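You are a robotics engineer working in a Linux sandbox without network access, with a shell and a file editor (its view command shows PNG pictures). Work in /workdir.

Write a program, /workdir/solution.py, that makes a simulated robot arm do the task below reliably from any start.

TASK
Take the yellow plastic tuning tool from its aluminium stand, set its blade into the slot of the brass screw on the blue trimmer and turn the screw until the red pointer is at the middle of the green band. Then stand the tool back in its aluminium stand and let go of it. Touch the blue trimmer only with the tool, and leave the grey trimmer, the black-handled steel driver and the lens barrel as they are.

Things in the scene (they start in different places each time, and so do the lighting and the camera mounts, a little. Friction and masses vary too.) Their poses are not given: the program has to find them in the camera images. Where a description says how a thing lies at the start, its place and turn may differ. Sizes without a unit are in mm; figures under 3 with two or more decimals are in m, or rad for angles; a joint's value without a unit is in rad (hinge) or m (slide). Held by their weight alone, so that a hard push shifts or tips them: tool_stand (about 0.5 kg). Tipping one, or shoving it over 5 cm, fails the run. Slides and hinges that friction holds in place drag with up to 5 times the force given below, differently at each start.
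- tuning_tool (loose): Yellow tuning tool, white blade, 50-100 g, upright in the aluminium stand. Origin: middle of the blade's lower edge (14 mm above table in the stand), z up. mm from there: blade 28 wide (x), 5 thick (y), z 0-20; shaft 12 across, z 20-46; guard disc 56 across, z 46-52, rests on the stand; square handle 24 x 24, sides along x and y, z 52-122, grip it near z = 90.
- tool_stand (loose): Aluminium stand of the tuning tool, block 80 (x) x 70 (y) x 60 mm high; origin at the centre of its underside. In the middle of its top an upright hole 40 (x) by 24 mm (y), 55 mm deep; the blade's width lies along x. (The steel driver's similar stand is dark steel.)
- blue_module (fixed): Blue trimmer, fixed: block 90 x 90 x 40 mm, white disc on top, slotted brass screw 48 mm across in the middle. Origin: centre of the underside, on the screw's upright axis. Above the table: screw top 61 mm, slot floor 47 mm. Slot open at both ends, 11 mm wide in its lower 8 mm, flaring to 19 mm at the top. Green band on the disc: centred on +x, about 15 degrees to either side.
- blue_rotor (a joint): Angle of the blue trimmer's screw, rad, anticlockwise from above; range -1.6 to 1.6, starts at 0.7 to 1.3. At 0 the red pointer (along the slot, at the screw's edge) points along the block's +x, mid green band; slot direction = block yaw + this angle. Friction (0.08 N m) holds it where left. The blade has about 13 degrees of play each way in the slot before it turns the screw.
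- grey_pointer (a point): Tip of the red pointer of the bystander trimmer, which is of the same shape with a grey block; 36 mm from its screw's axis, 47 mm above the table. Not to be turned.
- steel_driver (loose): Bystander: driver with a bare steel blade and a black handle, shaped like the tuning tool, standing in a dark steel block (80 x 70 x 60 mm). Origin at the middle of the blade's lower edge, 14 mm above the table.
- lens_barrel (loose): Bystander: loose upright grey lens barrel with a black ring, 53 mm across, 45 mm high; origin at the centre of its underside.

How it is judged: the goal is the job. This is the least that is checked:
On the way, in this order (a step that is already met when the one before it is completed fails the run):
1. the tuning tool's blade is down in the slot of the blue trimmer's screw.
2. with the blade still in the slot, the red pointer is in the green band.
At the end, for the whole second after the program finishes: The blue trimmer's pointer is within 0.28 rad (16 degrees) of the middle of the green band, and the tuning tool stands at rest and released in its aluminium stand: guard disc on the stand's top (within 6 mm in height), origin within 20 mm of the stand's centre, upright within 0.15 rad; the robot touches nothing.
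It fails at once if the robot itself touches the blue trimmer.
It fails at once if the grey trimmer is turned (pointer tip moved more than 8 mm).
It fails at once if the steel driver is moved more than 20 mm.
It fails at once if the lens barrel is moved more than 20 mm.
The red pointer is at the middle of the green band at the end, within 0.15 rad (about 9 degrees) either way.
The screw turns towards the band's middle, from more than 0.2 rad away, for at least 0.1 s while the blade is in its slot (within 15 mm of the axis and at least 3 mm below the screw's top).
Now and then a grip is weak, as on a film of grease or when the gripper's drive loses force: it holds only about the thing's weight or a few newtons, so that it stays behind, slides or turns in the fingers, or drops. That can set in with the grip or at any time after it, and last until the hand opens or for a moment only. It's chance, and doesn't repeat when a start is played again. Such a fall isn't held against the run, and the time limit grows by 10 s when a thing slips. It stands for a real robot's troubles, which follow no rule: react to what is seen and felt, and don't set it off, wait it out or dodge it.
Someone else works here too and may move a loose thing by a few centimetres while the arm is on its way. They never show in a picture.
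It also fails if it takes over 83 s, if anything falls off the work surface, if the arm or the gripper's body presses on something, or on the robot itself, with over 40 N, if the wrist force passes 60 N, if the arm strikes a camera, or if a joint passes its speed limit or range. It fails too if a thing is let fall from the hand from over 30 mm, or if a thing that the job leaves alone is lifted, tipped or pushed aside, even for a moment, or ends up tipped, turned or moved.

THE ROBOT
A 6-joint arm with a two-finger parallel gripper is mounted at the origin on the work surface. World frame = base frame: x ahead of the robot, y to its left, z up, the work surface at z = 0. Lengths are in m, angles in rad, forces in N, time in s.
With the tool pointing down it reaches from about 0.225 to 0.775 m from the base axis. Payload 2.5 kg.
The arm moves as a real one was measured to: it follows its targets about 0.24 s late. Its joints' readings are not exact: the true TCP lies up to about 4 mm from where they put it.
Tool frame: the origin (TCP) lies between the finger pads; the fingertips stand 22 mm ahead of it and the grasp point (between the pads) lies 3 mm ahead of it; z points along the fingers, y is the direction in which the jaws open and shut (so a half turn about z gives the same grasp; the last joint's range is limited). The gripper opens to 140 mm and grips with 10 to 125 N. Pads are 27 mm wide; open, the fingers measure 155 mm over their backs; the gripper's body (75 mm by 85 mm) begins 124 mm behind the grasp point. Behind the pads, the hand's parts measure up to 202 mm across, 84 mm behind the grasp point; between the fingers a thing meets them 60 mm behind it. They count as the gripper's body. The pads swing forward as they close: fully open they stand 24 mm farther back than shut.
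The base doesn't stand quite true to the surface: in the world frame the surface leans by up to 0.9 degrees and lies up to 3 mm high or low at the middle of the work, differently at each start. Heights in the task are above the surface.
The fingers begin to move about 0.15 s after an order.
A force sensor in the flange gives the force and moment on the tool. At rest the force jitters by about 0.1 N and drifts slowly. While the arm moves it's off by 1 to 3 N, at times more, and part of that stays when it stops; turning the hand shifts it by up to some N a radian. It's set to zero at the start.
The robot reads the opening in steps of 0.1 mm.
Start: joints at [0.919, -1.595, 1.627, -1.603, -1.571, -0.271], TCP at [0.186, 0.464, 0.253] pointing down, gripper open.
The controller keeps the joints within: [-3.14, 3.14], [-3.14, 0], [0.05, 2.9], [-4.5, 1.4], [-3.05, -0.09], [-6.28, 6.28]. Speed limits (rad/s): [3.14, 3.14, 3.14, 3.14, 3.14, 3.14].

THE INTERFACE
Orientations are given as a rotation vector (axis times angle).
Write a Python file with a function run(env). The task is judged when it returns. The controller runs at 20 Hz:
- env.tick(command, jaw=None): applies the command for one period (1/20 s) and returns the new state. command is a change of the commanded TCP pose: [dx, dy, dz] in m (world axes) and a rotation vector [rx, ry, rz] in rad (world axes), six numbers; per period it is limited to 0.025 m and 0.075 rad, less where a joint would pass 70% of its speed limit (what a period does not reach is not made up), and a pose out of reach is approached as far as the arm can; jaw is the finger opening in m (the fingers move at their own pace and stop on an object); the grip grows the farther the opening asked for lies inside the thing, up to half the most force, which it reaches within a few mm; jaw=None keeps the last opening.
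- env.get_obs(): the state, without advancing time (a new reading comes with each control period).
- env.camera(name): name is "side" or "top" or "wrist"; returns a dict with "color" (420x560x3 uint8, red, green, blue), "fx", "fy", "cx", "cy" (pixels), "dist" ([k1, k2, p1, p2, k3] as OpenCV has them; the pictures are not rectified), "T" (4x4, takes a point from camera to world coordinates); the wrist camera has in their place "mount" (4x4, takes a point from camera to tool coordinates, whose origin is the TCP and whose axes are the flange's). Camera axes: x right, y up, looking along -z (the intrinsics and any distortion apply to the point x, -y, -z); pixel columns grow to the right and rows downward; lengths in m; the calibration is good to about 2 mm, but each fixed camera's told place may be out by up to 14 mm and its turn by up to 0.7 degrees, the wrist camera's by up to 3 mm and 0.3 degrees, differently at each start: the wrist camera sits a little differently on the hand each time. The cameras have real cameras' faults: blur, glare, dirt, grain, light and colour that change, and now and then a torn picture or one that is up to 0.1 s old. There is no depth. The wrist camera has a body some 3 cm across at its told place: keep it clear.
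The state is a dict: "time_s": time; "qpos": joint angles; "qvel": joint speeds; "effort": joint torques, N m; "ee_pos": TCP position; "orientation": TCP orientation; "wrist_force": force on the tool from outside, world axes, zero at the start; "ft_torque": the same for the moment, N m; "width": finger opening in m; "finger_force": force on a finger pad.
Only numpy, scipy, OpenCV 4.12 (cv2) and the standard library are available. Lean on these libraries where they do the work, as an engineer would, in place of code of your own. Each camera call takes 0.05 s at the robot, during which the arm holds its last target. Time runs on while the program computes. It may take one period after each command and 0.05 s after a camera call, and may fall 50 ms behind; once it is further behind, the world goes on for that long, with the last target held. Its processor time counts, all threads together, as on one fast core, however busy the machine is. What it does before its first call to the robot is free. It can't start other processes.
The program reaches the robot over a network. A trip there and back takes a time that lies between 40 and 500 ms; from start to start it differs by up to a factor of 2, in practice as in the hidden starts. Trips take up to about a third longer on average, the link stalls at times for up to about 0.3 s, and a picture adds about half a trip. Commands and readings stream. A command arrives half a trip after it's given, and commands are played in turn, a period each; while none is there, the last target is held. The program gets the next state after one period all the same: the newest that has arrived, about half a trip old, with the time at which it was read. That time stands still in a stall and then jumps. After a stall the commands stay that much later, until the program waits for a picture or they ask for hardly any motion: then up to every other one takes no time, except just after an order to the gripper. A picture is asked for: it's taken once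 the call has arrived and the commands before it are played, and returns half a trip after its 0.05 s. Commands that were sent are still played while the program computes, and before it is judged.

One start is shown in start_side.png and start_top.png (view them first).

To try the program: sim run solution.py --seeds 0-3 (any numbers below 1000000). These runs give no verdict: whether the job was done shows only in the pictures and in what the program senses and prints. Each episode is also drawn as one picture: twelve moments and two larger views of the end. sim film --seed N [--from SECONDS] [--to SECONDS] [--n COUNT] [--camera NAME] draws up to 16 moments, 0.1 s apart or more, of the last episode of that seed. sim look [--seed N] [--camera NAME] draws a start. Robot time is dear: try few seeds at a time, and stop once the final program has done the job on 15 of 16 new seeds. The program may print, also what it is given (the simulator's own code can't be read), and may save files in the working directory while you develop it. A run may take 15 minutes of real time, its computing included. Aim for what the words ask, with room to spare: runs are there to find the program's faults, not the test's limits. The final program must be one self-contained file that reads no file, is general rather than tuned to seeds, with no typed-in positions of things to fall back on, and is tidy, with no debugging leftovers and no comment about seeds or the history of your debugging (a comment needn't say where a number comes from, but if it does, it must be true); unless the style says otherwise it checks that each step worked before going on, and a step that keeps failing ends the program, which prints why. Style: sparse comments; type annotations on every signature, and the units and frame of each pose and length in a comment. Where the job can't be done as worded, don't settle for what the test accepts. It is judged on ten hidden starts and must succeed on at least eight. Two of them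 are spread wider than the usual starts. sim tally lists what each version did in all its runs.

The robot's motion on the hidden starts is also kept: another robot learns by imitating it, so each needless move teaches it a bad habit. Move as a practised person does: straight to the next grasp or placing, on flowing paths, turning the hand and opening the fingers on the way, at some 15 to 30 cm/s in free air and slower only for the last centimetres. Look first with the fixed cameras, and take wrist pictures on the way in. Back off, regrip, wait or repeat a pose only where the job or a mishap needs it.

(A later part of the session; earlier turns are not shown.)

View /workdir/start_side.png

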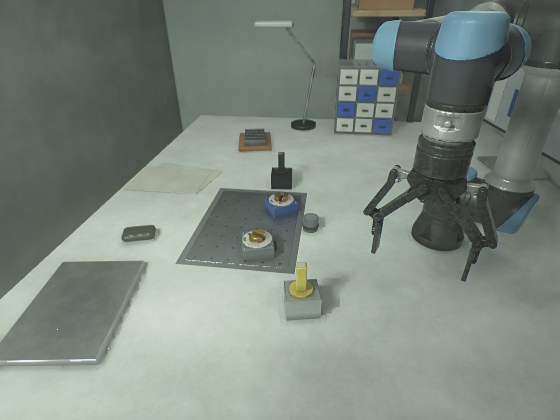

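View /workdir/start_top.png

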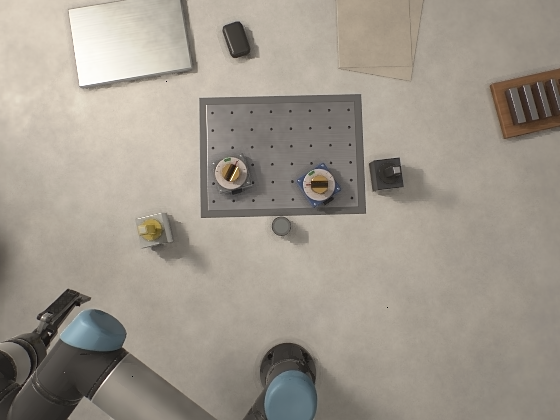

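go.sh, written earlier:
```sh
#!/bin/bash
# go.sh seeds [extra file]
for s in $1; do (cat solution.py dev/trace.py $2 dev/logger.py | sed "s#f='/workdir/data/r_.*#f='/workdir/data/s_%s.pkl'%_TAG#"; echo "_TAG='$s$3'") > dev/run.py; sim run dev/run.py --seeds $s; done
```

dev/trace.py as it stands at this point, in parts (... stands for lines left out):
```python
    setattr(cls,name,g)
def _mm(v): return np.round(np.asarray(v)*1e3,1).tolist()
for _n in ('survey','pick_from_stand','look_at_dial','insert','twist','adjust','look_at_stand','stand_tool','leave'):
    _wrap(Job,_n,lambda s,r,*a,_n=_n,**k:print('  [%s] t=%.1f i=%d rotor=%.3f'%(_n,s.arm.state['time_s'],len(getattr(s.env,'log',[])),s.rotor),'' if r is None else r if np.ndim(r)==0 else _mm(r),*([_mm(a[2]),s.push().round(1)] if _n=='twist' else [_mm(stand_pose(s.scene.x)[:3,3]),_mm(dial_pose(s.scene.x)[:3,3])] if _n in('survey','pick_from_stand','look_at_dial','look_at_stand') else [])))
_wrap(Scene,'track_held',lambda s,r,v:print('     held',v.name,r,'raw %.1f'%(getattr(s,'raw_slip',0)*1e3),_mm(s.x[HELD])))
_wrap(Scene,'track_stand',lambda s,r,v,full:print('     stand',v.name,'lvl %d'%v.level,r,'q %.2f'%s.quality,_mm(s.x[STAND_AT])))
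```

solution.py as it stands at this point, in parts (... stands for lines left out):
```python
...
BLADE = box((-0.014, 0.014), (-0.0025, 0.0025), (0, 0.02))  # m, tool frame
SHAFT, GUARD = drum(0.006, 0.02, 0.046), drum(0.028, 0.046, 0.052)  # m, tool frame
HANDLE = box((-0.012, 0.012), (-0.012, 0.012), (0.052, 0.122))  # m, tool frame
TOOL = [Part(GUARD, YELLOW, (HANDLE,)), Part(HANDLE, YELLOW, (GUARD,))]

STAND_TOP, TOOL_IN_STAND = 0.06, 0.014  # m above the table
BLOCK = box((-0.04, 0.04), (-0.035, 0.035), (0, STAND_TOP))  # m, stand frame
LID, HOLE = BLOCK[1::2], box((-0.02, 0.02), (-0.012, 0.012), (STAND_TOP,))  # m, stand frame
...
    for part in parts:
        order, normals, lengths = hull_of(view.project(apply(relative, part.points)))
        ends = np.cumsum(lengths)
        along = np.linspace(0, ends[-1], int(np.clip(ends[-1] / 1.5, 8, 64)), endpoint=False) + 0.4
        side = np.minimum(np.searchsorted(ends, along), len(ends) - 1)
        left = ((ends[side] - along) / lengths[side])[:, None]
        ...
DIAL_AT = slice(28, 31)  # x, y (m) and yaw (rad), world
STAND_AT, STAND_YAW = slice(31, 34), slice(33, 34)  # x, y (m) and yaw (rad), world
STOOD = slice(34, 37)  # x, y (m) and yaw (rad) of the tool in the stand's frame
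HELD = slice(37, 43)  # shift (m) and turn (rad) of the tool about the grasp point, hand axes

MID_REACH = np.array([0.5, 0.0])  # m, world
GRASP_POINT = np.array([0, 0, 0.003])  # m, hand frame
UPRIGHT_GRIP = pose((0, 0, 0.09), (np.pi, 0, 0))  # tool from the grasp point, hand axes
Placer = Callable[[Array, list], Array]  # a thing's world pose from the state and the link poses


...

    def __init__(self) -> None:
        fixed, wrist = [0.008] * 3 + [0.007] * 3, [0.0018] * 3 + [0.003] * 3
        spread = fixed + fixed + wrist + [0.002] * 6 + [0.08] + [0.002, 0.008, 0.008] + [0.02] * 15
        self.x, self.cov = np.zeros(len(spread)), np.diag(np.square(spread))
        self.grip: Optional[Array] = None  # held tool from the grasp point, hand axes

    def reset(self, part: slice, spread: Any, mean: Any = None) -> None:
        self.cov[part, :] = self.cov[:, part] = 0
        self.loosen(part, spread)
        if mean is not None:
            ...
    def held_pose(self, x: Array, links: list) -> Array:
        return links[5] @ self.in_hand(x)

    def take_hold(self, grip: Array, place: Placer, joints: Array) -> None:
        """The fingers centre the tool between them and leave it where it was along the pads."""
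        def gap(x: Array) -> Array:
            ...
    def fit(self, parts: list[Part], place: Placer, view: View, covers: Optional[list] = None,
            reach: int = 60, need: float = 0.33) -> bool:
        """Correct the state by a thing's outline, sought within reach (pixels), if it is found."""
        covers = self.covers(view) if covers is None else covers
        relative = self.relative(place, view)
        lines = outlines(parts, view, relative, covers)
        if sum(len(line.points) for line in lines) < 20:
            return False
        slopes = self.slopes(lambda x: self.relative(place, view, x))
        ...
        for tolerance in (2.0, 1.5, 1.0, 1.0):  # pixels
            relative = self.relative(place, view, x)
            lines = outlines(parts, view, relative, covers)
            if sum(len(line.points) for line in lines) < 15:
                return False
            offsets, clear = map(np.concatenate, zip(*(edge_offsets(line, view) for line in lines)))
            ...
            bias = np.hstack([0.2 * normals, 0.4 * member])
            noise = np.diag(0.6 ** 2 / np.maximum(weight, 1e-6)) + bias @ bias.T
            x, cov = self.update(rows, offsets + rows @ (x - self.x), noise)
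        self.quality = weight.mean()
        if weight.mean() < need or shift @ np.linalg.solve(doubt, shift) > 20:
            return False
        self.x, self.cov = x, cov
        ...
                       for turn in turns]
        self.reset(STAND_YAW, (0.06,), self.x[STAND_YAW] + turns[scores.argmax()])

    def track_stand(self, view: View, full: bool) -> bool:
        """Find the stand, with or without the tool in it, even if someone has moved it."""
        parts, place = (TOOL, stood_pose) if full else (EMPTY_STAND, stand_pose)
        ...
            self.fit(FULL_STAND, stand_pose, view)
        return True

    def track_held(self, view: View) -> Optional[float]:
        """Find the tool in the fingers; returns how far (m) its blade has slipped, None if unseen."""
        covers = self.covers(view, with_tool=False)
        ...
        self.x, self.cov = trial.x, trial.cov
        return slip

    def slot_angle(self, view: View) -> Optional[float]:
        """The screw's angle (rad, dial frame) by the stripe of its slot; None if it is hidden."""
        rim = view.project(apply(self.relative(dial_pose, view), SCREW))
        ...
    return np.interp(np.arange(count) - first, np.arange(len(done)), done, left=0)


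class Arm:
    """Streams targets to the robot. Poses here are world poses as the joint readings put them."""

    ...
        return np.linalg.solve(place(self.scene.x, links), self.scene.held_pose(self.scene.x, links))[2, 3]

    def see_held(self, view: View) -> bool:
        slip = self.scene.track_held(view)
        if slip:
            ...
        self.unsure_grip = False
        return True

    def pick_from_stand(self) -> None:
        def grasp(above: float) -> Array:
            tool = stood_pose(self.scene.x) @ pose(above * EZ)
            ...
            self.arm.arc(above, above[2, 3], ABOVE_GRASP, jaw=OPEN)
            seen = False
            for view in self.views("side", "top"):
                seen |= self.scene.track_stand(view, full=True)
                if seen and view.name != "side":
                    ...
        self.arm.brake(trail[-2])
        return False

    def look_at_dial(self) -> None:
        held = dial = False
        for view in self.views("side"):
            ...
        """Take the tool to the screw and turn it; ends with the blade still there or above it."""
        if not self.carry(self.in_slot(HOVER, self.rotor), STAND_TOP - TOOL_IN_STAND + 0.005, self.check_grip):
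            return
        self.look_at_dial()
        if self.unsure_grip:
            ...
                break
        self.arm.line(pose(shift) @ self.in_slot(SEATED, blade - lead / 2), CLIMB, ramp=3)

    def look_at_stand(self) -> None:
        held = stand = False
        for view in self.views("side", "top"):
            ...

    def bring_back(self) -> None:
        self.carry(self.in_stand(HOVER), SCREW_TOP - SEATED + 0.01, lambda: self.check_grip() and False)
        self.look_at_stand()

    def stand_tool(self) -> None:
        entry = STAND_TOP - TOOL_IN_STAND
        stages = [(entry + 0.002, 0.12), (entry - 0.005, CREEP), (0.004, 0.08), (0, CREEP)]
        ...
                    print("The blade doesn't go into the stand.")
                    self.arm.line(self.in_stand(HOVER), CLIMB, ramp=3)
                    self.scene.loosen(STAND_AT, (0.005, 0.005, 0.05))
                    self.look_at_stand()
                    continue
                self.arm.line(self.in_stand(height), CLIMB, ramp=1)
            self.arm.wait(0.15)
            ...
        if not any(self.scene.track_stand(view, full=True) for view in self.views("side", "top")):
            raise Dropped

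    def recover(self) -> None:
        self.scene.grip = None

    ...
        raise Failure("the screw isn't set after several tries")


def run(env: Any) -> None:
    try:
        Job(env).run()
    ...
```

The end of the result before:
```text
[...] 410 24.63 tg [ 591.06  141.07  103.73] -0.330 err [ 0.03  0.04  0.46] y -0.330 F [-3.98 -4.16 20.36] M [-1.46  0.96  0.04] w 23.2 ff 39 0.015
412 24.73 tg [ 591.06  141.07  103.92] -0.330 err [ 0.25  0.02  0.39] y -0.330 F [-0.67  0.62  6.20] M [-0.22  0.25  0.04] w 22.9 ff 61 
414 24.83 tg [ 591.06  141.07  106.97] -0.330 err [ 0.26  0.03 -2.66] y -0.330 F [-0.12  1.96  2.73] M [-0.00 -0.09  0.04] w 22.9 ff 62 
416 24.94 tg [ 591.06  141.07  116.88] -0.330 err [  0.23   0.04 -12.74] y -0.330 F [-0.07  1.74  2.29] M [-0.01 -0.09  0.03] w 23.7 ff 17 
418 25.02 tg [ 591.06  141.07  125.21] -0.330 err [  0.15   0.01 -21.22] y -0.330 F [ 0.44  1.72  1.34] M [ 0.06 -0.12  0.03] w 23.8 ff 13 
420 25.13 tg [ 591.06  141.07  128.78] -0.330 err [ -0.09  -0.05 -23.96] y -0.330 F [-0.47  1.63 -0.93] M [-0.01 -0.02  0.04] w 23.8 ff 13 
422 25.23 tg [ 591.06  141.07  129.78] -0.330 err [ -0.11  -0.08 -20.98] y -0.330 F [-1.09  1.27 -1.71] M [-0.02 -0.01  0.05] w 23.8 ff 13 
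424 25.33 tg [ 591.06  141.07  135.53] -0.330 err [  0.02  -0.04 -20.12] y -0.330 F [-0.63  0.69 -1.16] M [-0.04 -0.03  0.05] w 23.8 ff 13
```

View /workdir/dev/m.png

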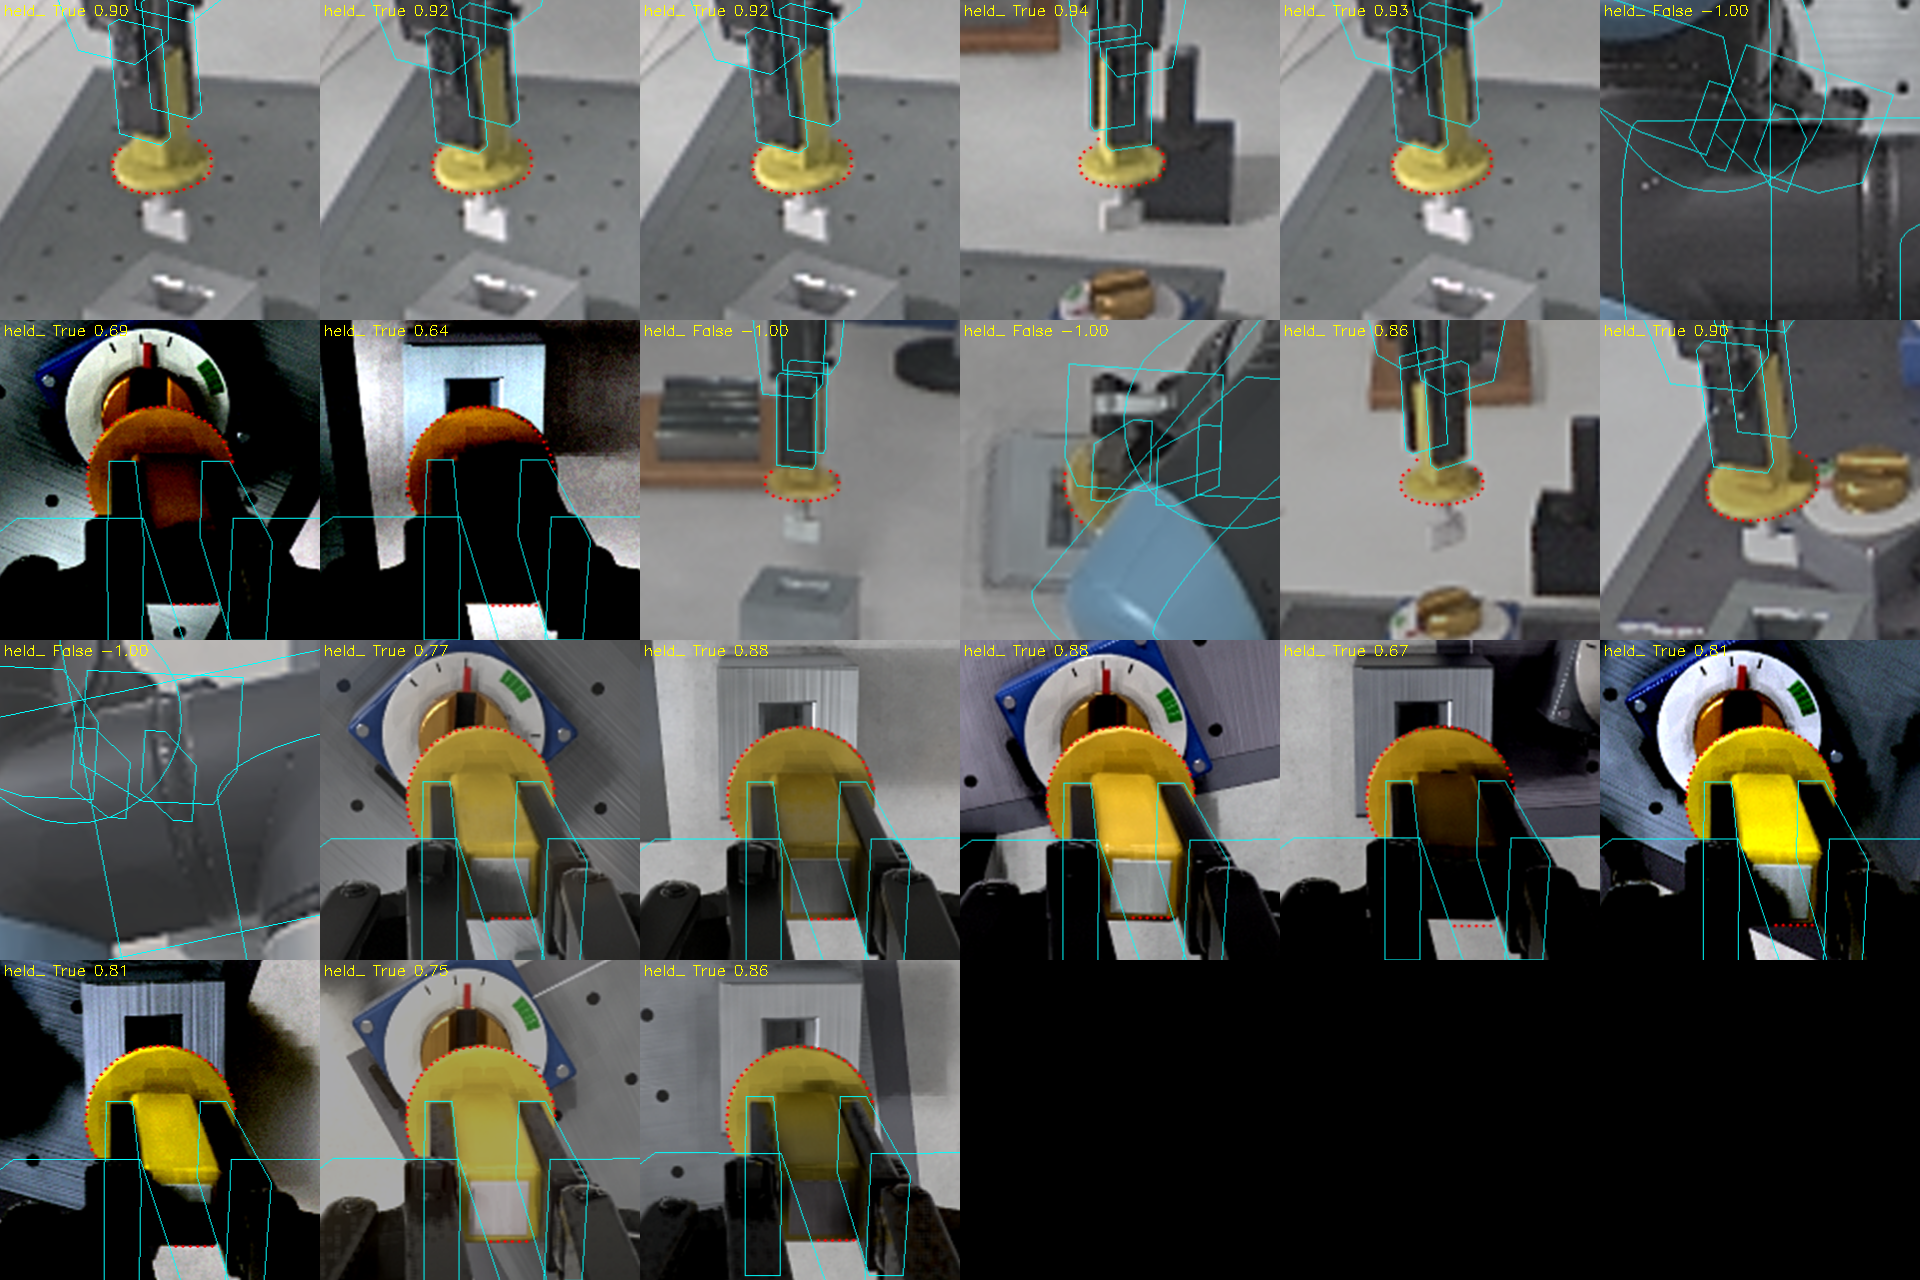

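```bash
cd /workdir; cp solution.py dev/v1.py; python3 - <<'E'
s=open('solution.py').read()
def rep(a,b,n=1):
    global s
    assert s.count(a)>=1,a
    s=s.replace(a,b)
rep("ends[-1] / 1.5, 8, 64","ends[-1] / 1.2, 8, 64")
rep("for line in lines) < 20:","for line in lines) < 16:")
rep("for line in lines) < 15:","for line in lines) < 12:")
rep("about the grasp point, hand axes\n\nMID","about the grasp point, hand axes\nFALLEN = slice(43, 49)  # shift (m) and turn (rad) of a fallen tool about its middle, world axes\n\nMID")
rep("[0.02] * 15","[0.02] * 21")
rep("UPRIGHT_GRIP = pose((0, 0, 0.09), (np.pi, 0, 0))  # tool from the grasp point, hand axes\n",
"GRIP_AT, TOOL_MIDDLE = 0.09, 0.075  # m up the tool's axis\nDOWN = pose(turn=(np.pi, 0, 0))  # a hand that points down, world\nUPRIGHT_GRIP = DOWN @ pose(-GRIP_AT * EZ)  # tool from the grasp point, hand axes\n")
rep("""        self.grip: Optional[Array] = None  # held tool from the grasp point, hand axes
""","""        self.grip: Optional[Array] = None  # held tool from the grasp point, hand axes
        self.fallen = np.eye(4)  # pose of a fallen tool's middle, before the correction FALLEN
        self.quality = 0.0  # share of the last fitted outline that lay on clear edges
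""")
rep("""    def take_hold(self""","""    def fallen_pose(self, x: Array, links: Optional[list] = None) -> Array:
        middle = pose(turn=x[FALLEN][3:]) @ self.fallen
        middle[:3, 3] = self.fallen[:3, 3] + x[FALLEN][:3]
        return middle @ pose(-TOOL_MIDDLE * EZ)

    def take_hold(self""")
rep("""        self.quality = weight.mean()
        if weight.mean() < need""","""        self.quality = float(weight.mean())
        if self.quality < need""")
rep("""        covers = self.covers(view) if covers is None else covers
        relative =""","""        covers = self.covers(view) if covers is None else covers
        self.quality = 0.0
        relative =""")
a=s.index("    def track_stand(");b=s.index("    def slot_angle(")
s=s[:a]+'''    def track_stand(self, view: View, full: bool) -> Optional[float]:
        """Find the stand, with or without the tool; returns how far (m) it was moved, None if unseen."""
        parts, place = (TOOL, stood_pose) if full else (EMPTY_STAND, stand_pose)
        reach = int(0.06 * view.focal[0] / self.relative(stand_pose, view)[2, 3])
        free = copy.deepcopy(self)
        free.loosen(STAND_AT, (0.03, 0.03, 0.1))
        trial = copy.deepcopy(free)
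        found = trial.fit(parts, place, view, reach=reach)
        moved = 0.0
        if not (found and np.hypot(*(trial.x - self.x)[STAND_AT][:2]) < 0.007 and self.fit(parts, place, view)):
            turns = np.arange(-0.5, 0.51, 0.1)
            if not full:
                free.scan_stand(parts, [view], turns, reach)
                trial, found = free, free.fit(parts, place, view, reach=reach, need=0.4)
            elif found:
                trial.scan_stand(FULL_STAND, [view], turns, 2)
            if not found:
                return None
            moved = float(np.hypot(*(trial.x - self.x)[STAND_AT][:2]))
            self.x, self.cov = trial.x, trial.cov
        if full:
            self.fit(FULL_STAND, stand_pose, view)
        return moved

    def track_held(self, view: View, shaken: bool) -> Optional[float]:
        """Find the tool in the fingers; returns how far (m) its blade has slipped, None if unseen."""
        covers = self.covers(view, with_tool=False)
        trial = copy.deepcopy(self)
        trial.loosen(HELD, (0.002, 0, 0.015, 0, 0.06, 0))
        if not trial.fit(TOOL, self.held_pose, view, covers):
            return None
        slip = float(np.linalg.norm((self.in_hand(trial.x) - self.in_hand(self.x))[:3, 3]))
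        if slip < 0.005 and not shaken and self.fit(TOOL, self.held_pose, view, covers):
            return 0.0
        self.x, self.cov = trial.x, trial.cov
        return slip

    def find_fallen(self, top: View, side: View) -> bool:
        """Find the tool wherever it lies or leans."""
        probes = drum(0.012, 0)[::8]
        spot = self.strongest((top, LEMON, probes + 0.03 * EZ), (top, YELLOW, probes + 0.03 * EZ))
        ground = on_table(self.x, spot)[2, 3]
        eye = np.linalg.inv(self.relative(world_pose, top))[:3, 3]
        ray = (eye - spot - 0.03 * EZ) / (eye[2] - 0.03)
        line = spot + 0.03 * EZ + np.outer(ground + np.arange(-0.008, 0.1, 0.005), ray)
        raised = line[self.colour_map(side, LEMON, line, probes).argmax()]
        views, covers = (top, side), [self.covers(top), self.covers(side)]
        worlds = [self.relative(world_pose, view) for view in views]
        fits = []
        for slope in (LYING_SLOPE, 0.15, 0.55, 0.95, 1.35):  # rad by which the handle points up
            lying = slope == LYING_SLOPE
            guesses = [pose(line[0] if lying else raised, heading * EZ) @ pose(turn=(np.pi / 2 - slope) * EY)
                       for heading in np.arange(0, 2 * np.pi, 0.26)]
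            scores = [sum(best_shift(outlines(TOOL, view, world @ guess @ pose(-TOOL_MIDDLE * EZ), cover), view, 6)[0]
                          for view, world, cover in zip(views, worlds, covers)) for guess in guesses]
            trial = copy.deepcopy(self)
            trial.fallen = guesses[np.argmax(scores)]
            trial.reset(FALLEN, (0.012, 0.012, 0.002, 0.04, 0.04, 0.2) if lying else (0.012,) * 3 + (0.2,) * 3, 0)
            seen = [trial.fit(TOOL, trial.fallen_pose, view, cover) * trial.quality for view, cover in zip(views, covers)]
            fits.append((2 * seen[0] + seen[1] + 0.1 * lying, seen[0], trial))
        _, seen_from_top, best = max(fits, key=lambda fit: fit[0])
        if seen_from_top < 0.4:
            return False
        self.x, self.cov, self.fallen = best.x, best.cov, best.fallen
        return True

    def roll_fallen(self, views: list[View]) -> None:
        """Of the two ways in which the blade can lie on the square handle, take the one that shows."""
        quarter, blade = pose(turn=np.pi / 2 * EZ), [Part(BLADE, GREY, (GUARD, SHAFT))]
        scores = np.zeros(2)
        for view in views:
            covers, relative = self.covers(view), self.relative(self.fallen_pose, view)
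            scores += [best_shift(outlines(blade, view, way, covers), view, 1)[0] for way in (relative, relative @ quarter)]
        if scores[1] > scores[0]:
            self.fallen = self.fallen @ quarter

'''+s[b:]
rep("TOOL = [Part(GUARD, YELLOW, (HANDLE,)), Part(HANDLE, YELLOW, (GUARD,))]\n","TOOL = [Part(GUARD, YELLOW, (HANDLE,)), Part(HANDLE, YELLOW, (GUARD,))]\nLYING_SLOPE = -0.225  # rad, of the axis when the tool rests on its guard and the handle's end\n")
a=s.index("class Arm:")
s=s[:a]+'''def angles_of(hand: Array) -> Array:
    """Yaw, pitch and roll (rad, world) of a hand from pointing down."""
    return Rotation.from_matrix((hand @ DOWN)[:3, :3]).as_euler("ZYX")


def hand_at(position: Any, angles: Any) -> Array:
    """World pose of a hand from its position (m) and its yaw, pitch and roll (rad)."""
    return pose(position, Rotation.from_euler("ZYX", angles).as_rotvec()) @ DOWN


class Arm:
    """Streams targets to the robot. Poses here are world poses as the joint readings put them."""

    def __init__(self, env: Any) -> None:
        self.env = env
        self.state = env.get_obs()
        self.target = self.hand()
        self.command = np.zeros(6)  # m and rad, world: the last period's step

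    def hand(self) -> Array:
        return pose(self.state["ee_pos"], self.state["orientation"])

    def step(self, target: Optional[Array] = None, jaw: Optional[float] = None) -> None:
        target = self.target if target is None else target
        self.command = np.r_[target[:3, 3] - self.target[:3, 3], turn_between(self.target, target)]
        self.state, self.target = self.env.tick(self.command, jaw), target

    def wait(self, limit: float, done: Stop = None, jaw: Optional[float] = None) -> bool:
        """Hold the target for up to limit (s); True if done came about."""
        for _ in range(round(limit / PERIOD)):
            self.step(jaw=jaw)
            if done and done():
                return True
        return False

    def catch_up(self) -> None:
        """If the arm is well off its target, let it stop and go on from where it really is."""
        def astray(distance: float, angle: float) -> bool:
            return (np.linalg.norm(self.state["ee_pos"] - self.target[:3, 3]) > distance
                    or np.linalg.norm(turn_between(self.hand(), self.target)) > angle)

        if astray(0.008, 0.04) and not self.wait(1.2, lambda: not astray(0.003, 0.015)):
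            self.target = self.hand()

    def extent(self, goal: Array, speed: float, level: bool = False) -> float:
        """Length (m) of the way to goal, or of what speed (m/s) covers while the hand turns there."""
        way = (goal - self.target)[:2 if level else 3, 3]
        return max(np.linalg.norm(way), np.linalg.norm(angles_of(goal) - angles_of(self.target)) * speed / SPIN)

    def follow(self, goal: Array, across: Array, heights: Array, jaw: Optional[float], stop: Stop) -> bool:
        """Turn and move level by the shares across, at heights (m, world); False if stopped."""
        start, end = (np.r_[hand[:2, 3], angles_of(hand)] for hand in (self.target, goal))
        for share, z in zip(across, heights):
            now = start + share * (end - start)
            self.step(hand_at((*now[:2], z), now[2:]), jaw)
            if stop and stop():
                return False
        return True

    def line(self, goal: Array, speed: float, ramp: int = 9, stop: Stop = None) -> bool:
        done, z = progress((self.extent(goal, speed), speed), ramp=ramp), self.target[2, 3]
        return self.follow(goal, done, z + done * (goal[2, 3] - z), None, stop)

    def sink(self, goal: Array, stages: list[tuple[float, float]], stop: Stop = None) -> bool:
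        """Line up and go down to goal; each stage is (height over goal at its end in m, speed in m/s)."""
        drop = self.target[2, 3] - goal[2, 3]
        marks = np.minimum([drop] + [height for height, _ in stages], abs(drop))
        done = progress(*zip(np.diff(marks), (speed for _, speed in stages)), ramp=7)
        over = progress((self.extent(goal, CLIMB, level=True), CLIMB), ramp=5)
        first = len(over) - 5
        count = first + len(done)
        return self.follow(goal, timed(over, 0, count), self.target[2, 3] - drop * timed(done, first, count),
                           None, stop)

    def arc(self, goal: Array, height: float, clear: float, jaw: Optional[float] = None, stop: Stop = None) -> bool:
        """Go to goal by way of height (m, world), setting off level once risen by clear (m)."""
        z = self.target[2, 3]
        rise = max(height - z, 0.0)
        fall = z + rise - goal[2, 3]
        distance = np.linalg.norm((goal - self.target)[:2, 3])
        up, down = progress((rise, CLIMB)), progress((fall, CLIMB))
        over = progress((self.extent(goal, CRUISE, level=True), CRUISE))
        set_off = max(int(np.searchsorted(up * rise, min(clear, rise))) - 1, 0)
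        descent = max(set_off + int(np.searchsorted(over * distance, distance - 0.05)) - 3, len(up) - 8)
        count = max(set_off + len(over), descent + len(down))
        heights = z + rise * timed(up, 0, count) - fall * timed(down, descent, count)
        return self.follow(goal, timed(over, set_off, count), heights, jaw, stop)

    def brake(self) -> None:
        command = self.command
        for share in (0.7, 0.4, 0.2):
            target = pose(turn=share * command[3:]) @ self.target
            target[:3, 3] = self.target[:3, 3] + share * command[:3]
            self.step(target)


# ---------------------------------------------------------------- the job

OPEN, AJAR, SHUT = 0.07, 0.042, 0.015  # m, finger openings asked for
CARRY, HOVER, SEATED = 0.15, 0.1, 0.0505  # m, blade's edge above the table
ABOVE_GRASP = 0.075  # m, at which the fingertips clear the handle
HIGH = 0.25  # m, world: hand height at which a held tool clears everything, however it hangs
ASIDE = (0.2, 0.4)  # m, world x and |y|: hand position that hides little from the fixed cameras
PLAY = 0.25  # rad by which the blade leads the slot that it drives
TURN_RATE = 0.7  # rad/s
GIVE = np.array([0.00035, 0.00035, 0.00015])  # m/s per N by which the blade yields, world axes
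LEVER = 0.41  # m from the force sensor to the blade
CENTRED, ACCEPTED = 0.06, 0.1  # rad off the band's middle: while in the slot, and once out of it
DARK = 12  # grey level of the table below which a picture is of no use
TRIES = 4


class Failure(Exception):
    """A step that keeps failing."""


class Dropped(Exception):
    """The tool is neither between the fingers nor where it was expected."""


def reach_margin(hand: Array) -> float:
    """By how much (m) the wrist of a leaning hand (world pose) stays inside the arm's reach."""
    radius = np.hypot(*apply(hand, -DH[5][1] * EZ)[:2])
    return min(radius - 0.23, 0.8 - radius)


class Job:
    def __init__(self, env: Any) -> None:
        self.env, self.arm, self.scene = env, Arm(env), Scene()
        self.wrist_dark = False
        self.rotor = 0.0  # rad, dial frame: the screw's angle as last seen or turned
        self.rotor_seen = False
        self.shaken = False  # the present grip has weakened or slipped at some time
        self.slid = False  # the tool has been seen to shift in the present grip
        self.idle = np.zeros(6)  # force (N) and moment (N m) with nothing touched, world axes

    # ------------------------------------------------------------ sensing

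    def take(self, name: str) -> View:
        shot = self.env.camera(name)
        self.arm.state = self.env.get_obs()
        view = View(name, shot, self.arm.state)
        self.scene.reset(AGE, (0.08,), 0.08)
        if name == "wrist":
            self.wrist_dark = view.level < DARK
        else:
            self.scene.calibrate(view)
        return view

    def views(self, *fixed: str) -> Iterator[View]:
        """Pictures for as long as they are wanted: the wrist's if it has light, then the fixed ones."""
        self.arm.wait(0.2)
        for name in ("wrist", *fixed) * 2:
            if name != "wrist" or not self.wrist_dark:
                view = self.take(name)
                self.arm.catch_up()
                if name != "wrist" or not self.wrist_dark:
                    yield view

    def tare(self) -> None:
        self.idle = np.r_[self.arm.state["wrist_force"], self.arm.state["ft_torque"]]

    def push(self) -> Array:
        """Force on the blade (N, world); its level part comes from the moment, which drifts less."""
        moment = self.arm.state["ft_torque"] - self.idle[3:]
        return np.array([-moment[1] / LEVER, moment[0] / LEVER, self.arm.state["wrist_force"][2] - self.idle[2]])

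    def blocked(self) -> bool:
        return self.push()[2] > 6

    def weak(self) -> bool:
        """Whether the grip is weak just now; raises Dropped on empty fingers."""
        if self.arm.state["width"] < 0.019:
            raise Dropped
        weak = self.arm.state["finger_force"] < 40 or self.arm.state["width"] > 0.027
        self.shaken |= weak
        return weak

    def holding(self) -> bool:
        """A stop condition that only watches the grip."""
        self.weak()
        return False

    def see_held(self, view: View) -> bool:
        slip = self.scene.track_held(view, self.shaken)
        if slip is not None and slip > 0.005:
            print(f"The tool has slipped {slip * 1000:.0f} mm in the fingers.")
            self.shaken = self.slid = True
        return slip is not None

    def see_stand(self, view: View, full: bool) -> Optional[float]:
        moved = self.scene.track_stand(view, full)
        if moved is not None and moved > 0.007:
            print(f"The stand has been moved by {moved * 1000:.0f} mm.")
        return moved

    # ------------------------------------------------------------ targets

    def hand_for(self, tool: Array, grip: Optional[Array] = None) -> Array:
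        """The hand target that has the tool at a world pose, in the given grip or the present one."""
        joints = self.arm.state["qpos"]
        as_read = link_poses(joints)[5] @ np.linalg.inv(link_poses(joints + self.scene.x[JOINTS])[5])
        in_hand = self.scene.in_hand(self.scene.x) if grip is None else pose(GRASP_POINT) @ grip
        return as_read @ tool @ np.linalg.inv(in_hand)

    def in_slot(self, height: float, angle: float) -> Array:
        """Hand target for the blade at height (m above the table) and angle (rad, dial frame)."""
        return self.hand_for(dial_pose(self.scene.x) @ pose(height * EZ, angle * EZ))

    def in_stand(self, height: float, angle: float = 0.0) -> Array:
        """Hand target for the blade at height (m above the table) and angle (rad, stand frame)."""
        return self.hand_for(stand_pose(self.scene.x) @ pose(height * EZ, angle * EZ))

    def blade_in(self, place: Placer) -> Array:
        """Position (m) of the blade's edge in the frame of a thing."""
        links = link_poses(self.arm.state["qpos"] + self.scene.x[JOINTS])
        return np.linalg.solve(place(self.scene.x, links), self.scene.held_pose(self.scene.x, links))[:3, 3]

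    # ------------------------------------------------------------ gripping and carrying

    def open(self, jaw: float = OPEN) -> None:
        self.scene.grip = None
        if not self.arm.wait(2.0, lambda: self.arm.state["width"] > 0.036, jaw=jaw):
            raise Failure("the fingers don't open")

    def close(self, grip: Array, place: Placer, jaw: float = OPEN) -> None:
        """Grip the tool at place; reopens to jaw (m) if the grip isn't firm."""
        def firm() -> bool:
            return self.arm.state["finger_force"] > 50 and 0.02 < self.arm.state["width"] < 0.027

        self.arm.wait(0.1)
        for _ in range(TRIES):
            if self.arm.wait(1.3, firm, jaw=SHUT):
                self.scene.take_hold(grip, place, self.arm.state["qpos"])
                self.shaken = self.slid = False
                return
            if self.arm.state["width"] < 0.019:
                raise Dropped
            print("The grip isn't firm; gripping again.")
            self.open(jaw)
        raise Failure("the fingers get no firm grip on the tool")

    def carry(self, goal: Array, clear: float) -> bool:
        """Take the tool over everything to goal, first straight up by clear (m).

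        If the grip weakens before the hand has set off, it stops there and returns False.
        """
        origin = self.arm.target[:2, 3]

        def stayed() -> bool:
            return self.weak() and np.linalg.norm(self.arm.target[:2, 3] - origin) < 0.02

        if self.arm.arc(goal, goal[2, 3] + CARRY - HOVER, clear, stop=stayed):
            return True
        print("The grip has weakened; setting the tool down to grip again.")
        self.arm.brake()
        return False

    def lower(self, goal: Array, stages: list[tuple[float, float]]) -> bool:
        """Sink the tool to goal; False if it meets something. After a new slip it only creeps."""
        shaken = self.shaken
        if self.arm.sink(goal, stages, lambda: (self.weak() and not shaken) or self.blocked()):
            return True
        return not self.blocked() and self.arm.sink(goal, [(0, CREEP)], lambda: self.holding() or self.blocked())

    def margin(self) -> float:
        """How much earlier (m) than expected the tool may touch."""
        return 0.007 if self.shaken else 0.002

    # ------------------------------------------------------------ at the stand

    def grasp_at_stand(self, above: float) -> Array:
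        return self.hand_for(stood_pose(self.scene.x) @ pose(above * EZ), UPRIGHT_GRIP)

    def see_stood(self) -> bool:
        seen = False
        for view in self.views("side", "top"):
            if seen:
                self.scene.fit(TOOL, stood_pose, view)
            else:
                seen = self.see_stand(view, full=True) is not None
            if seen and (view.name != "side" or abs(self.rotor) <= ACCEPTED):
                break
        return seen

    def pick_from_stand(self) -> None:
        above = self.grasp_at_stand(ABOVE_GRASP)
        self.arm.arc(above, above[2, 3], ABOVE_GRASP, jaw=OPEN)
        if not self.see_stood():
            raise Dropped
        self.arm.sink(self.grasp_at_stand(0), [(0, 0.15)])
        self.close(UPRIGHT_GRIP, stood_pose)

    def look_at_stand(self) -> bool:
        """Look at the held tool and the empty stand; True if both are as expected."""
        held, moved = False, None
        for view in self.views("side", "top"):
            held |= self.see_held(view)
            if moved is None:
                moved = self.see_stand(view, full=False)
            else:
                self.scene.fit(EMPTY_STAND, stand_pose, view)
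            if view.name == "top" and not self.rotor_seen:
                seen = self.scene.slot_angle(view)
                self.rotor, self.rotor_seen = (self.rotor, False) if seen is None else (seen, True)
            if held and moved is not None and (self.rotor_seen or view.name == "top"):
                break
        self.weak()
        self.shaken |= not held
        return moved == 0 and not self.shaken

    def put_in_stand(self, sure: bool, angle: float = 0.0) -> bool:
        """Lower the tool at angle (rad, stand frame) into the hole and let go; False if it won't go in."""
        seat = TOOL_IN_STAND + 0.0015
        entry, margin = STAND_TOP - seat, self.margin()
        stages = [(0.015, 0.12), (0, 0.04)] if sure else \\
            [(entry + margin, 0.12), (entry - 0.005, CREEP), (margin + 0.002, 0.06), (0, CREEP)]
        self.tare()
        if not self.lower(self.in_stand(seat, angle), stages):
            height = self.blade_in(stand_pose)[2]
            if height > STAND_TOP - 0.025:
                print("The blade doesn't go into the stand.")
                self.arm.line(self.in_stand(HOVER, angle), CLIMB, ramp=3)
                self.scene.loosen(STAND_AT, (0.005, 0.005, 0.05))
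                return False
            self.arm.line(self.in_stand(height + 0.002, angle), CLIMB, ramp=1)
        self.arm.wait(0.15)
        self.open()
        self.scene.reset(STOOD, (0.003, 0.003, 0.05), 0)
        return True

    def stand_tool(self, sure: bool) -> None:
        for _ in range(TRIES):
            if self.put_in_stand(sure):
                return
            sure = self.look_at_stand() and False
        raise Failure("the tool doesn't go back into its stand")

    def regrip_in_stand(self) -> None:
        """With the blade still in or just over the hole: set the tool down and take it anew."""
        self.arm.wait(0.3, self.holding)
        self.tare()
        seat = self.in_stand(TOOL_IN_STAND + 0.001)
        if not self.weak():
            any(self.see_held(view) for view in self.views("side"))
            seat = self.in_stand(TOOL_IN_STAND + 0.001)
        stages = [(0, 0.08)] if self.weak() else [(self.margin(), 0.06), (0, CREEP)]
        if not self.lower(seat, stages):
            self.arm.line(pose(0.002 * EZ) @ self.arm.hand(), CLIMB, ramp=1)
        self.arm.wait(0.15)
        self.open()
        self.scene.reset(STOOD, (0.003, 0.003, 0.05), 0)
        self.arm.line(self.grasp_at_stand(0), 0.1, ramp=3)
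        self.close(UPRIGHT_GRIP, stood_pose)

    # ------------------------------------------------------------ at the dial

    def look_at_dial(self) -> None:
        held = dial = False
        for view in self.views("side"):
            held |= self.see_held(view)
            if self.scene.fit(DIAL, dial_pose, view):
                dial = True
                seen = self.scene.pointer_angle(view, self.rotor) if view.name == "wrist" else None
                self.rotor = self.rotor if seen is None else seen
            if held and (dial or view.name == "side"):
                break
        self.weak()
        self.shaken |= not held

    def feel_for_slot(self) -> Optional[Array]:
        """Lower the blade into the slot; returns the shift (m, world) from the estimate that it took."""
        shift = np.zeros(3)
        self.tare()
        for _ in range(TRIES):
            stages = [(SCREW_TOP + self.margin() - SEATED, 0.12), (0, CREEP)]
            if self.lower(pose(shift) @ self.in_slot(SEATED, self.rotor), stages):
                return shift
            height, push = self.blade_in(dial_pose)[2], self.push() * (1, 1, 0)
            if height < SLOT_FLOOR + 0.006:
                shift[2] = height + 0.003 - SEATED
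                self.arm.line(pose(shift) @ self.in_slot(SEATED, self.rotor), CLIMB, ramp=1)
                return shift
            self.arm.line(pose(shift) @ self.in_slot(max(height, SCREW_TOP) + 0.005, self.rotor), CLIMB, ramp=1)
            self.arm.wait(1.0, lambda: self.push()[2] < 3)
            if np.linalg.norm(push) < 1.5:
                break
            shift += 0.003 * push / np.linalg.norm(push)  # the flare pushes towards the slot
        return None

    def insert(self) -> Array:
        """Set the blade into the slot, firmly held; returns the shift (m, world) from the estimate."""
        for _ in range(TRIES):
            self.look_at_dial()
            shift = self.feel_for_slot()
            if shift is not None:
                if self.weak() or self.slid:
                    self.regrip_in_slot(self.rotor, shift)
                return shift
            print("The blade doesn't go into the slot.")
            self.arm.line(self.in_slot(HOVER, self.rotor), CLIMB)
            self.scene.loosen(DIAL_AT, (0.004, 0.004, 0.02))
            self.shaken = True
        raise Failure("the blade doesn't go into the slot")

    def regrip_in_slot(self, angle: float, shift: Array) -> None:
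        """Stand the tool on the slot's floor at angle (rad, dial frame), loosen the fingers, grip anew."""
        def standing(x: Array, links: Optional[list] = None) -> Array:
            return pose(shift) @ dial_pose(x) @ pose(SLOT_FLOOR * EZ, angle * EZ)

        print("Gripping the tool again in the slot.")
        grip = self.scene.in_hand(self.scene.x)
        grip[:3, 3] = -GRIP_AT * grip[:3, 2]
        self.arm.line(pose(shift) @ self.in_slot(SLOT_FLOOR + 0.002, angle), 0.02, ramp=3)
        self.arm.wait(0.15)
        self.open(AJAR)
        self.arm.line(self.hand_for(standing(self.scene.x), grip), 0.1, ramp=3)
        self.close(grip, standing, AJAR)
        self.arm.line(pose(shift) @ self.in_slot(SEATED, angle), 0.05, ramp=3)

    def twist(self, angle: float, end: float, shift: Array) -> bool:
        """Turn the blade from angle to end (rad, dial frame); True if the screw was felt to resist.

        The blade yields to side forces, by adding to shift (m, world), so that it bears on both walls.
        """
        for _ in range(TRIES):
            start, felt = angle, []
            done = progress((end - start, TURN_RATE))
            for share in timed(done, 0, len(done) + 6):
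                angle, push = start + share * (end - start), self.push()
                push[2] = max(push[2] - 4, 0)
                shift += (GIVE * push).clip(-0.004, 0.004) * PERIOD
                self.arm.step(pose(shift) @ self.in_slot(SEATED, angle))
                felt.append(abs(self.arm.state["ft_torque"][2] - self.idle[5]) + 0.014 * np.hypot(*push[:2]))
                if self.weak():
                    break
                if np.linalg.norm(push) > 30:
                    self.arm.wait(0.3)
                    break
            else:
                return np.median(felt[-8:]) > 0.04
            if self.shaken:
                self.regrip_in_slot(angle, shift)
        raise Failure("the screw doesn't turn")

    def turn_screw(self) -> None:
        shift = self.insert()
        blade = self.rotor
        for _ in range(TRIES):
            lead = -np.sign(self.rotor) * PLAY
            end = lead if lead * blade <= 0 else blade - self.rotor
            resisted = self.twist(blade, end, shift)
            blade, seen = end, None
            if not self.wrist_dark:
                view = self.take("wrist")
                seen = self.scene.pointer_angle(view, blade) if self.scene.fit(DIAL, dial_pose, view) else None
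            self.rotor_seen = seen is not None
            self.rotor = seen if self.rotor_seen else 0.0 if resisted else self.rotor
            if not self.rotor_seen or abs(self.rotor) < CENTRED:
                break
        self.arm.line(pose(shift) @ self.in_slot(SEATED, blade - lead / 2), CLIMB, ramp=3)
        if self.weak():
            self.regrip_in_slot(blade - lead / 2, shift)

    # ------------------------------------------------------------ after a fall

    def fallen_grip(self) -> Array:
        """A grip on the fallen tool's handle with level jaws, leaning to its end, clear of the trimmer."""
        tool = self.scene.fallen_pose(self.scene.x)
        jaws = min(tool[:3, 0], tool[:3, 1], key=lambda axis: abs(axis[2]))
        outward = np.cross(jaws, EZ) / np.hypot(*jaws[:2])
        outward *= np.sign(outward @ tool[:3, 2])
        from_upright = np.arccos(tool[2, 2])
        best, choice = 0.0, None
        for lean in (0.75, 0.55, 0.35):  # rad
            for along in (0.087, 0.1):  # m up the tool's axis
                lean = min(lean, from_upright)
                pointing = -np.sin(lean) * outward - np.cos(lean) * EZ
                grasp = axes(apply(tool, along * EZ), pointing, np.cos(lean) * outward - np.sin(lean) * EZ)
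                hand = grasp @ pose(-GRASP_POINT)
                tips = apply(hand, finger_hulls(0.024)[0])
                grasp[2, 3] += max(on_table(self.scene.x, hand[:3, 3])[2, 3] + 0.006 - tips[:, 2].min(), 0)
                room = min(self.room(grasp @ pose(-GRASP_POINT)), reach_margin(hand), 0.012)
                if room > best + 0.002:
                    best, choice = room, np.linalg.solve(grasp, tool)
        if choice is None:
            raise Failure("the tool has fallen where the fingers can't take it safely")
        return choice

    def room(self, hand: Array) -> float:
        """Least distance (m) of the half-open fingers of a hand (world pose) from the dial and the stand."""
        hulls = np.array(finger_hulls(AJAR) + finger_hulls(0.024))
        share = np.linspace(0, 1, 7)[:, None, None, None, None]
        points = apply(hand, (share * hulls[:, :, None] + (1 - share) * hulls[:, None]).reshape(-1, 3))
        gaps = []
        for place, half in ((dial_pose, (0.045, 0.045, FACE_TOP)), (dial_pose, (0.024, 0.024, SCREW_TOP)),
                            (stand_pose, (0.04, 0.035, STAND_TOP))):
            beyond = np.abs(apply(np.linalg.inv(place(self.scene.x)), points)) - half
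            gaps.append(np.linalg.norm(np.maximum(beyond, 0), axis=1).min())
        return min(gaps)

    def find_fallen(self) -> list[View]:
        """Draw the arm aside, to the other side if need be, until the fixed cameras show the tool."""
        side = np.sign(self.arm.target[1, 3]) or 1.0
        for sign in (side, side, -side):
            self.arm.arc(hand_at((ASIDE[0] + 0.08 * (sign != side), sign * ASIDE[1], HIGH), (sign * 0.8, 0, 0)),
                         HIGH, ABOVE_GRASP, jaw=AJAR + 0.01)
            self.arm.wait(0.2)
            views = [self.take("top"), self.take("side")]
            if self.scene.find_fallen(*views):
                return views
        raise Failure("the fallen tool is nowhere to be seen")

    def rescue(self) -> None:
        """Pick up the fallen tool, turn it upright and stand it in its stand."""
        views = self.find_fallen()
        self.see_stand(views[0], full=False)
        seen = None if abs(self.rotor) <= ACCEPTED and self.rotor_seen else self.scene.slot_angle(views[0])
        self.rotor, self.rotor_seen = (self.rotor, self.rotor_seen) if seen is None else (seen, True)
        tool = np.linalg.solve(stand_pose(self.scene.x), self.scene.fallen_pose(self.scene.x))
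        if np.linalg.norm(tool[:3, 3] - TOOL_IN_STAND * EZ) < 0.02 and tool[2, 2] > 0.95:
            self.scene.reset(STOOD, (0.003, 0.003, 0.1), (*tool[:2, 3], 0))
            return
        grasp = self.hand_for(self.scene.fallen_pose(self.scene.x), self.fallen_grip())
        self.arm.arc(pose(ABOVE_GRASP * EZ) @ grasp, HIGH, 0)
        for view in self.views():
            if self.scene.fit(TOOL, self.scene.fallen_pose, view):
                views.append(view)
                break
        self.scene.roll_fallen(views)
        grip = self.fallen_grip()
        self.tare()
        if not self.arm.sink(self.hand_for(self.scene.fallen_pose(self.scene.x), grip),
                             [(0.02, 0.1), (0, 2 * CREEP)], self.blocked):
            self.arm.line(pose(0.004 * EZ) @ self.arm.hand(), CLIMB, ramp=1)
        self.close(grip, self.scene.fallen_pose, AJAR + 0.01)
        self.scene.loosen(HELD, (0.001, 0, 0.001, 0, 0.04, 0))
        for _ in range(TRIES):
            angle = max((0.0, np.pi), key=lambda angle: reach_margin(self.in_stand(HOVER, angle)))
            hover = self.in_stand(HOVER, angle)
            self.arm.arc(hand_at((*hover[:2, 3], HIGH), angles_of(hover) * (1, 0, 0)), HIGH, 0.1, stop=self.holding)
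            self.arm.line(hover, 0.1, stop=self.holding)
            self.shaken = True
            self.look_at_stand()
            if self.put_in_stand(False, angle):
                self.rise()
                return
            self.scene.grip = self.scene.grip @ pose(turn=np.pi / 2 * EZ)  # the blade may lie the other way
        raise Failure("the fallen tool doesn't go back into its stand")

    def rise(self) -> None:
        """Draw the open fingers up off the handle and point the hand down."""
        position = self.arm.target[:3, 3] + ABOVE_GRASP * EZ
        self.arm.arc(hand_at(position, angles_of(self.arm.target) * (1, 0, 0)), position[2], 0.06, jaw=OPEN)

    def recover(self) -> bool:
        """Get the tool to stand in its stand again; False if that has come to nothing."""
        print("The tool is out of the fingers.")
        self.arm.brake()
        self.scene.grip = None
        try:
            if np.linalg.norm(self.arm.state["ee_pos"][:2] - self.scene.x[STAND_AT][:2]) < 0.04:
                self.open()
                above = self.grasp_at_stand(ABOVE_GRASP)
                self.arm.arc(above, above[2, 3], ABOVE_GRASP)
                self.scene.reset(STOOD, (0.004, 0.004, 0.1), 0)
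                if self.see_stood():
                    self.arm.sink(self.grasp_at_stand(0), [(0, 0.15)])
                    self.close(UPRIGHT_GRIP, stood_pose)
                    return True
            self.rescue()
        except Dropped:
            return False
        return True

    # ------------------------------------------------------------ the whole

    def survey(self) -> None:
        for _ in range(TRIES):
            self.scene = Scene()
            top, side = self.take("top"), self.take("side")
            if self.scene.find_dial(top, side) and self.scene.find_tool(top, side):
                rotor = self.scene.slot_angle(top)
                if rotor is not None and rotor > 0.4:
                    self.rotor, self.rotor_seen = rotor, True
                    return
        raise Failure("the fixed cameras don't show the tool and the blue trimmer's slot")

    def adjust(self) -> None:
        """Take the tool to the screw, turn that, and bring the tool back over its stand."""
        for _ in range(TRIES):
            if self.carry(self.in_slot(HOVER, self.rotor), STAND_TOP - TOOL_IN_STAND + 0.005):
                break
            self.regrip_in_stand()
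        else:
            raise Failure("the grip on the tool keeps failing")
        self.turn_screw()
        for _ in range(TRIES):
            if self.carry(self.in_stand(HOVER), SCREW_TOP - SEATED + 0.01):
                return
            self.insert()
        raise Failure("the grip on the tool keeps failing")

    def work(self) -> None:
        """From the tool in its stand or in the hand to the end of the job."""
        for _ in range(TRIES):
            if abs(self.rotor) <= ACCEPTED:
                break
            if self.scene.grip is None:
                self.pick_from_stand()
            self.adjust()
            sure = self.look_at_stand()
            if abs(self.rotor) <= ACCEPTED:
                self.stand_tool(sure)
                self.rise()
        else:
            self.stand_tool(False)
            self.rise()
            raise Failure("the pointer doesn't come to the middle of the band")
        if not self.see_stood():
            raise Dropped

    def run(self) -> None:
        self.survey()
        lost = False
        for _ in range(2 * TRIES):
            try:
                if lost:
                    self.recover()
                self.work()
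            except Dropped:
                lost = True
                continue
            how = f"seen {self.rotor:+.2f} rad off" if self.rotor_seen else "turned by feel to"
            print(f"Done: pointer {how} the band's middle, tool back in its stand.")
            return
        raise Failure("the tool keeps getting lost")


def run(env: Any) -> None:
    try:
        Job(env).run()
    except Failure as failure:
        print(f"Stopped: {failure}.")
'''
# simpler recovery: it ends with the tool standing in its stand and the hand above it
a=s.index("    def recover(self)");b=s.index("    # ------------------------------------------------------------ the whole")
s=s[:a]+'''    def recover(self, near_stand: bool) -> None:
        """Get the tool to stand in its stand again; near_stand if it may simply have stayed there."""
        print("The tool is out of the fingers.")
        self.arm.brake()
        self.scene.grip = None
        if near_stand:
            self.scene.reset(STOOD, (0.004, 0.004, 0.1), 0)
        else:
            self.rescue()

'''+s[b:]
a=s.index("    def pick_from_stand(self)");b=s.index("    def look_at_stand(self)")
s=s[:a]+'''    def visit_stand(self) -> None:
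        """Go over the stand with open fingers and see that the tool stands in it."""
        above = self.grasp_at_stand(ABOVE_GRASP)
        if self.arm.extent(above, CRUISE) > 0.01:
            self.arm.arc(above, above[2, 3], ABOVE_GRASP, jaw=OPEN)
        seen = False
        for view in self.views("side", "top"):
            if seen:
                self.scene.fit(TOOL, stood_pose, view)
            else:
                seen = self.see_stand(view, full=True) is not None
            if seen and (view.name != "side" or abs(self.rotor) <= ACCEPTED):
                return
        raise Dropped

'''+s[b:]
a=s.index("    def see_stood(self)");b=s.index("    def visit_stand(self)")
s=s[:a]+s[b:]
a=s.index("    def work(self)");b=s.index("def run(env")
s=s[:a]+'''    def work(self) -> None:
        """From the tool in its stand to the end of the job."""
        self.visit_stand()
        if abs(self.rotor) <= ACCEPTED:
            return
        self.arm.sink(self.grasp_at_stand(0), [(0, 0.15)])
        self.close(UPRIGHT_GRIP, stood_pose)
        for _ in range(TRIES):
            self.adjust()
            sure = self.look_at_stand()
            if abs(self.rotor) <= ACCEPTED:
                break
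        self.stand_tool(sure)
        self.visit_stand()
        if abs(self.rotor) > ACCEPTED:
            raise Failure("the pointer doesn't come to the middle of the band")

    def run(self) -> None:
        self.survey()
        fallen = False
        for _ in range(2 * TRIES):
            try:
                if fallen:
                    self.rescue()
                self.work()
            except Dropped:
                print("The tool isn't in the fingers or where it was expected.")
                # Let go over the stand, it has most likely just stayed there.
                off = np.linalg.norm(self.arm.state["ee_pos"][:2] - self.scene.x[STAND_AT][:2])
                fallen = self.scene.grip is None or off > 0.04
                self.arm.brake()
                self.scene.grip = None
                self.scene.reset(STOOD, (0.004, 0.004, 0.1), 0)
            else:
                how = f"seen {self.rotor:+.2f} rad off" if self.rotor_seen else "turned by feel to"
                print(f"Done: pointer {how} the band's middle, tool back in its stand.")
                return
        raise Failure("the tool keeps getting lost")


'''+s[b:]
a=s.index("    def recover(self,");b=s.index("    # ------------------------------------------------------------ the whole")
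s=s[:a]+s[b:]
rep("""            sure = self.look_at_stand() and False
""","""            self.look_at_stand()
            sure = False
""")
open('solution.py','w').write(s)
E
cat > dev/trace.py <<'E'


def _wrap(cls,name,fmt):
    f=getattr(cls,name)
    def g(self,*a,**k):
        r=f(self,*a,**k); fmt(self,r,*a,**k); return r
    setattr(cls,name,g)
def _mm(v): return np.round(np.asarray(v)*1e3,1).tolist()
def _f(n,s,r,a):
    ex=[_mm(a[2]),s.push().round(1)] if n=='twist' else [_mm(stand_pose(s.scene.x)[:3,3]),_mm(dial_pose(s.scene.x)[:3,3])] if n in('survey','visit_stand','look_at_dial','look_at_stand') else []
    if n=='find_fallen': T=s.scene.fallen_pose(s.scene.x); ex=[_mm(T[:3,3]),'axis',T[:3,2].round(2),'x',T[:3,0].round(2)]; r=None
    if n=='fallen_grip': r=r[:3].round(3).tolist(); print('  grip',r); return
    print('  [%s] t=%.1f i=%d rotor=%.3f'%(n,s.arm.state['time_s'],len(getattr(s.env,'log',[])),s.rotor),'' if r is None else r if np.ndim(r)==0 else _mm(r),*ex)
for _n in ('survey','visit_stand','close','look_at_dial','feel_for_slot','twist','turn_screw','look_at_stand','put_in_stand','find_fallen','fallen_grip'):
    _wrap(Job,_n,lambda s,r,*a,_n=_n,**k:_f(_n,s,r,a))
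_wrap(Scene,'track_held',lambda s,r,v,k:print('     held',v.name,r if not r else _mm(r),_mm(s.x[HELD])))
_wrap(Scene,'track_stand',lambda s,r,v,full:print('     stand',v.name,'lvl %d'%v.level,r,'q %.2f'%s.quality,_mm(s.x[STAND_AT])))
E
cat > dev/drop.py <<'E'


_oc=Job.carry
def _carry(self,goal,clear):
    Job._n=getattr(Job,'_n',0)+1
    if Job._n!=_LEG: return _oc(self,goal,clear)
    o=self.arm.target[:2,3].copy(); D=np.linalg.norm(goal[:2,3]-o); st={'k':0}; step=self.arm.step
    def s2(target=None,jaw=None):
        if st['k']==0 and np.linalg.norm(self.arm.state['ee_pos'][:2]-o)>_FRAC*D: st['k']=1
        if st['k']:
            jaw=0.032 if st['k']<8 else SHUT if st['k']==8 else jaw; st['k']+=1
            if st['k']>9: self.arm.step=step
        step(target,jaw)
    self.arm.step=s2
    return _oc(self,goal,clear)
Job.carry=_carry
E
(cat dev/drop.py; echo "_LEG=1;_FRAC=.1") > dev/d1.py; dev/go.sh "10" dev/d1.py d
```

```text
seed 10: stopped at 17.27 s: the force at the wrist passed 60 N (17.27 s, 0.71 s of it while the program computed)
  peaks (forces smoothed over 0.04 s; joint_speed as a share of its limit): {'wrist_N': 63.13, 'joint_speed': 0.29}
  printed:
      [survey] t=0.5 i=0 rotor=1.120  [435.6, -361.8, -1.5] [588.4, 121.3, -0.6]
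         stand wrist lvl 148 0.0 q 0.68 [435.4, -361.4, 61.9]
      [visit_stand] t=5.1 i=79 rotor=1.120  [435.4, -361.4, -3.3] [588.4, 121.7, -0.9]
      [close] t=6.7 i=109 rotor=1.120 
    The tool isn't in the fingers or where it was expected.
      [find_fallen] t=12.2 i=208 rotor=1.120  [487.1, -133.3, 37.4] axis [ 0.2   0.96 -0.21] x [-0.06 -0.21 -0.98]
         stand top lvl 177 0.0 q 0.62 [436.2, -361.8, 62.2]
      grip [[0.509, -0.013, 0.861, -0.069], [-0.018, -1.0, -0.004, 0.0], [0.861, -0.014, -0.509, 0.051]]
      grip [[-0.009, -0.507, 0.862, -0.069], [-1.0, 0.013, -0.003, 0.0], [-0.01, -0.862, -0.507, 0.051]]
    /workdir/data/s_10d.pkl
seed 10 drawn, picture: /workdir/pics/film_13_10.png
1 run
```

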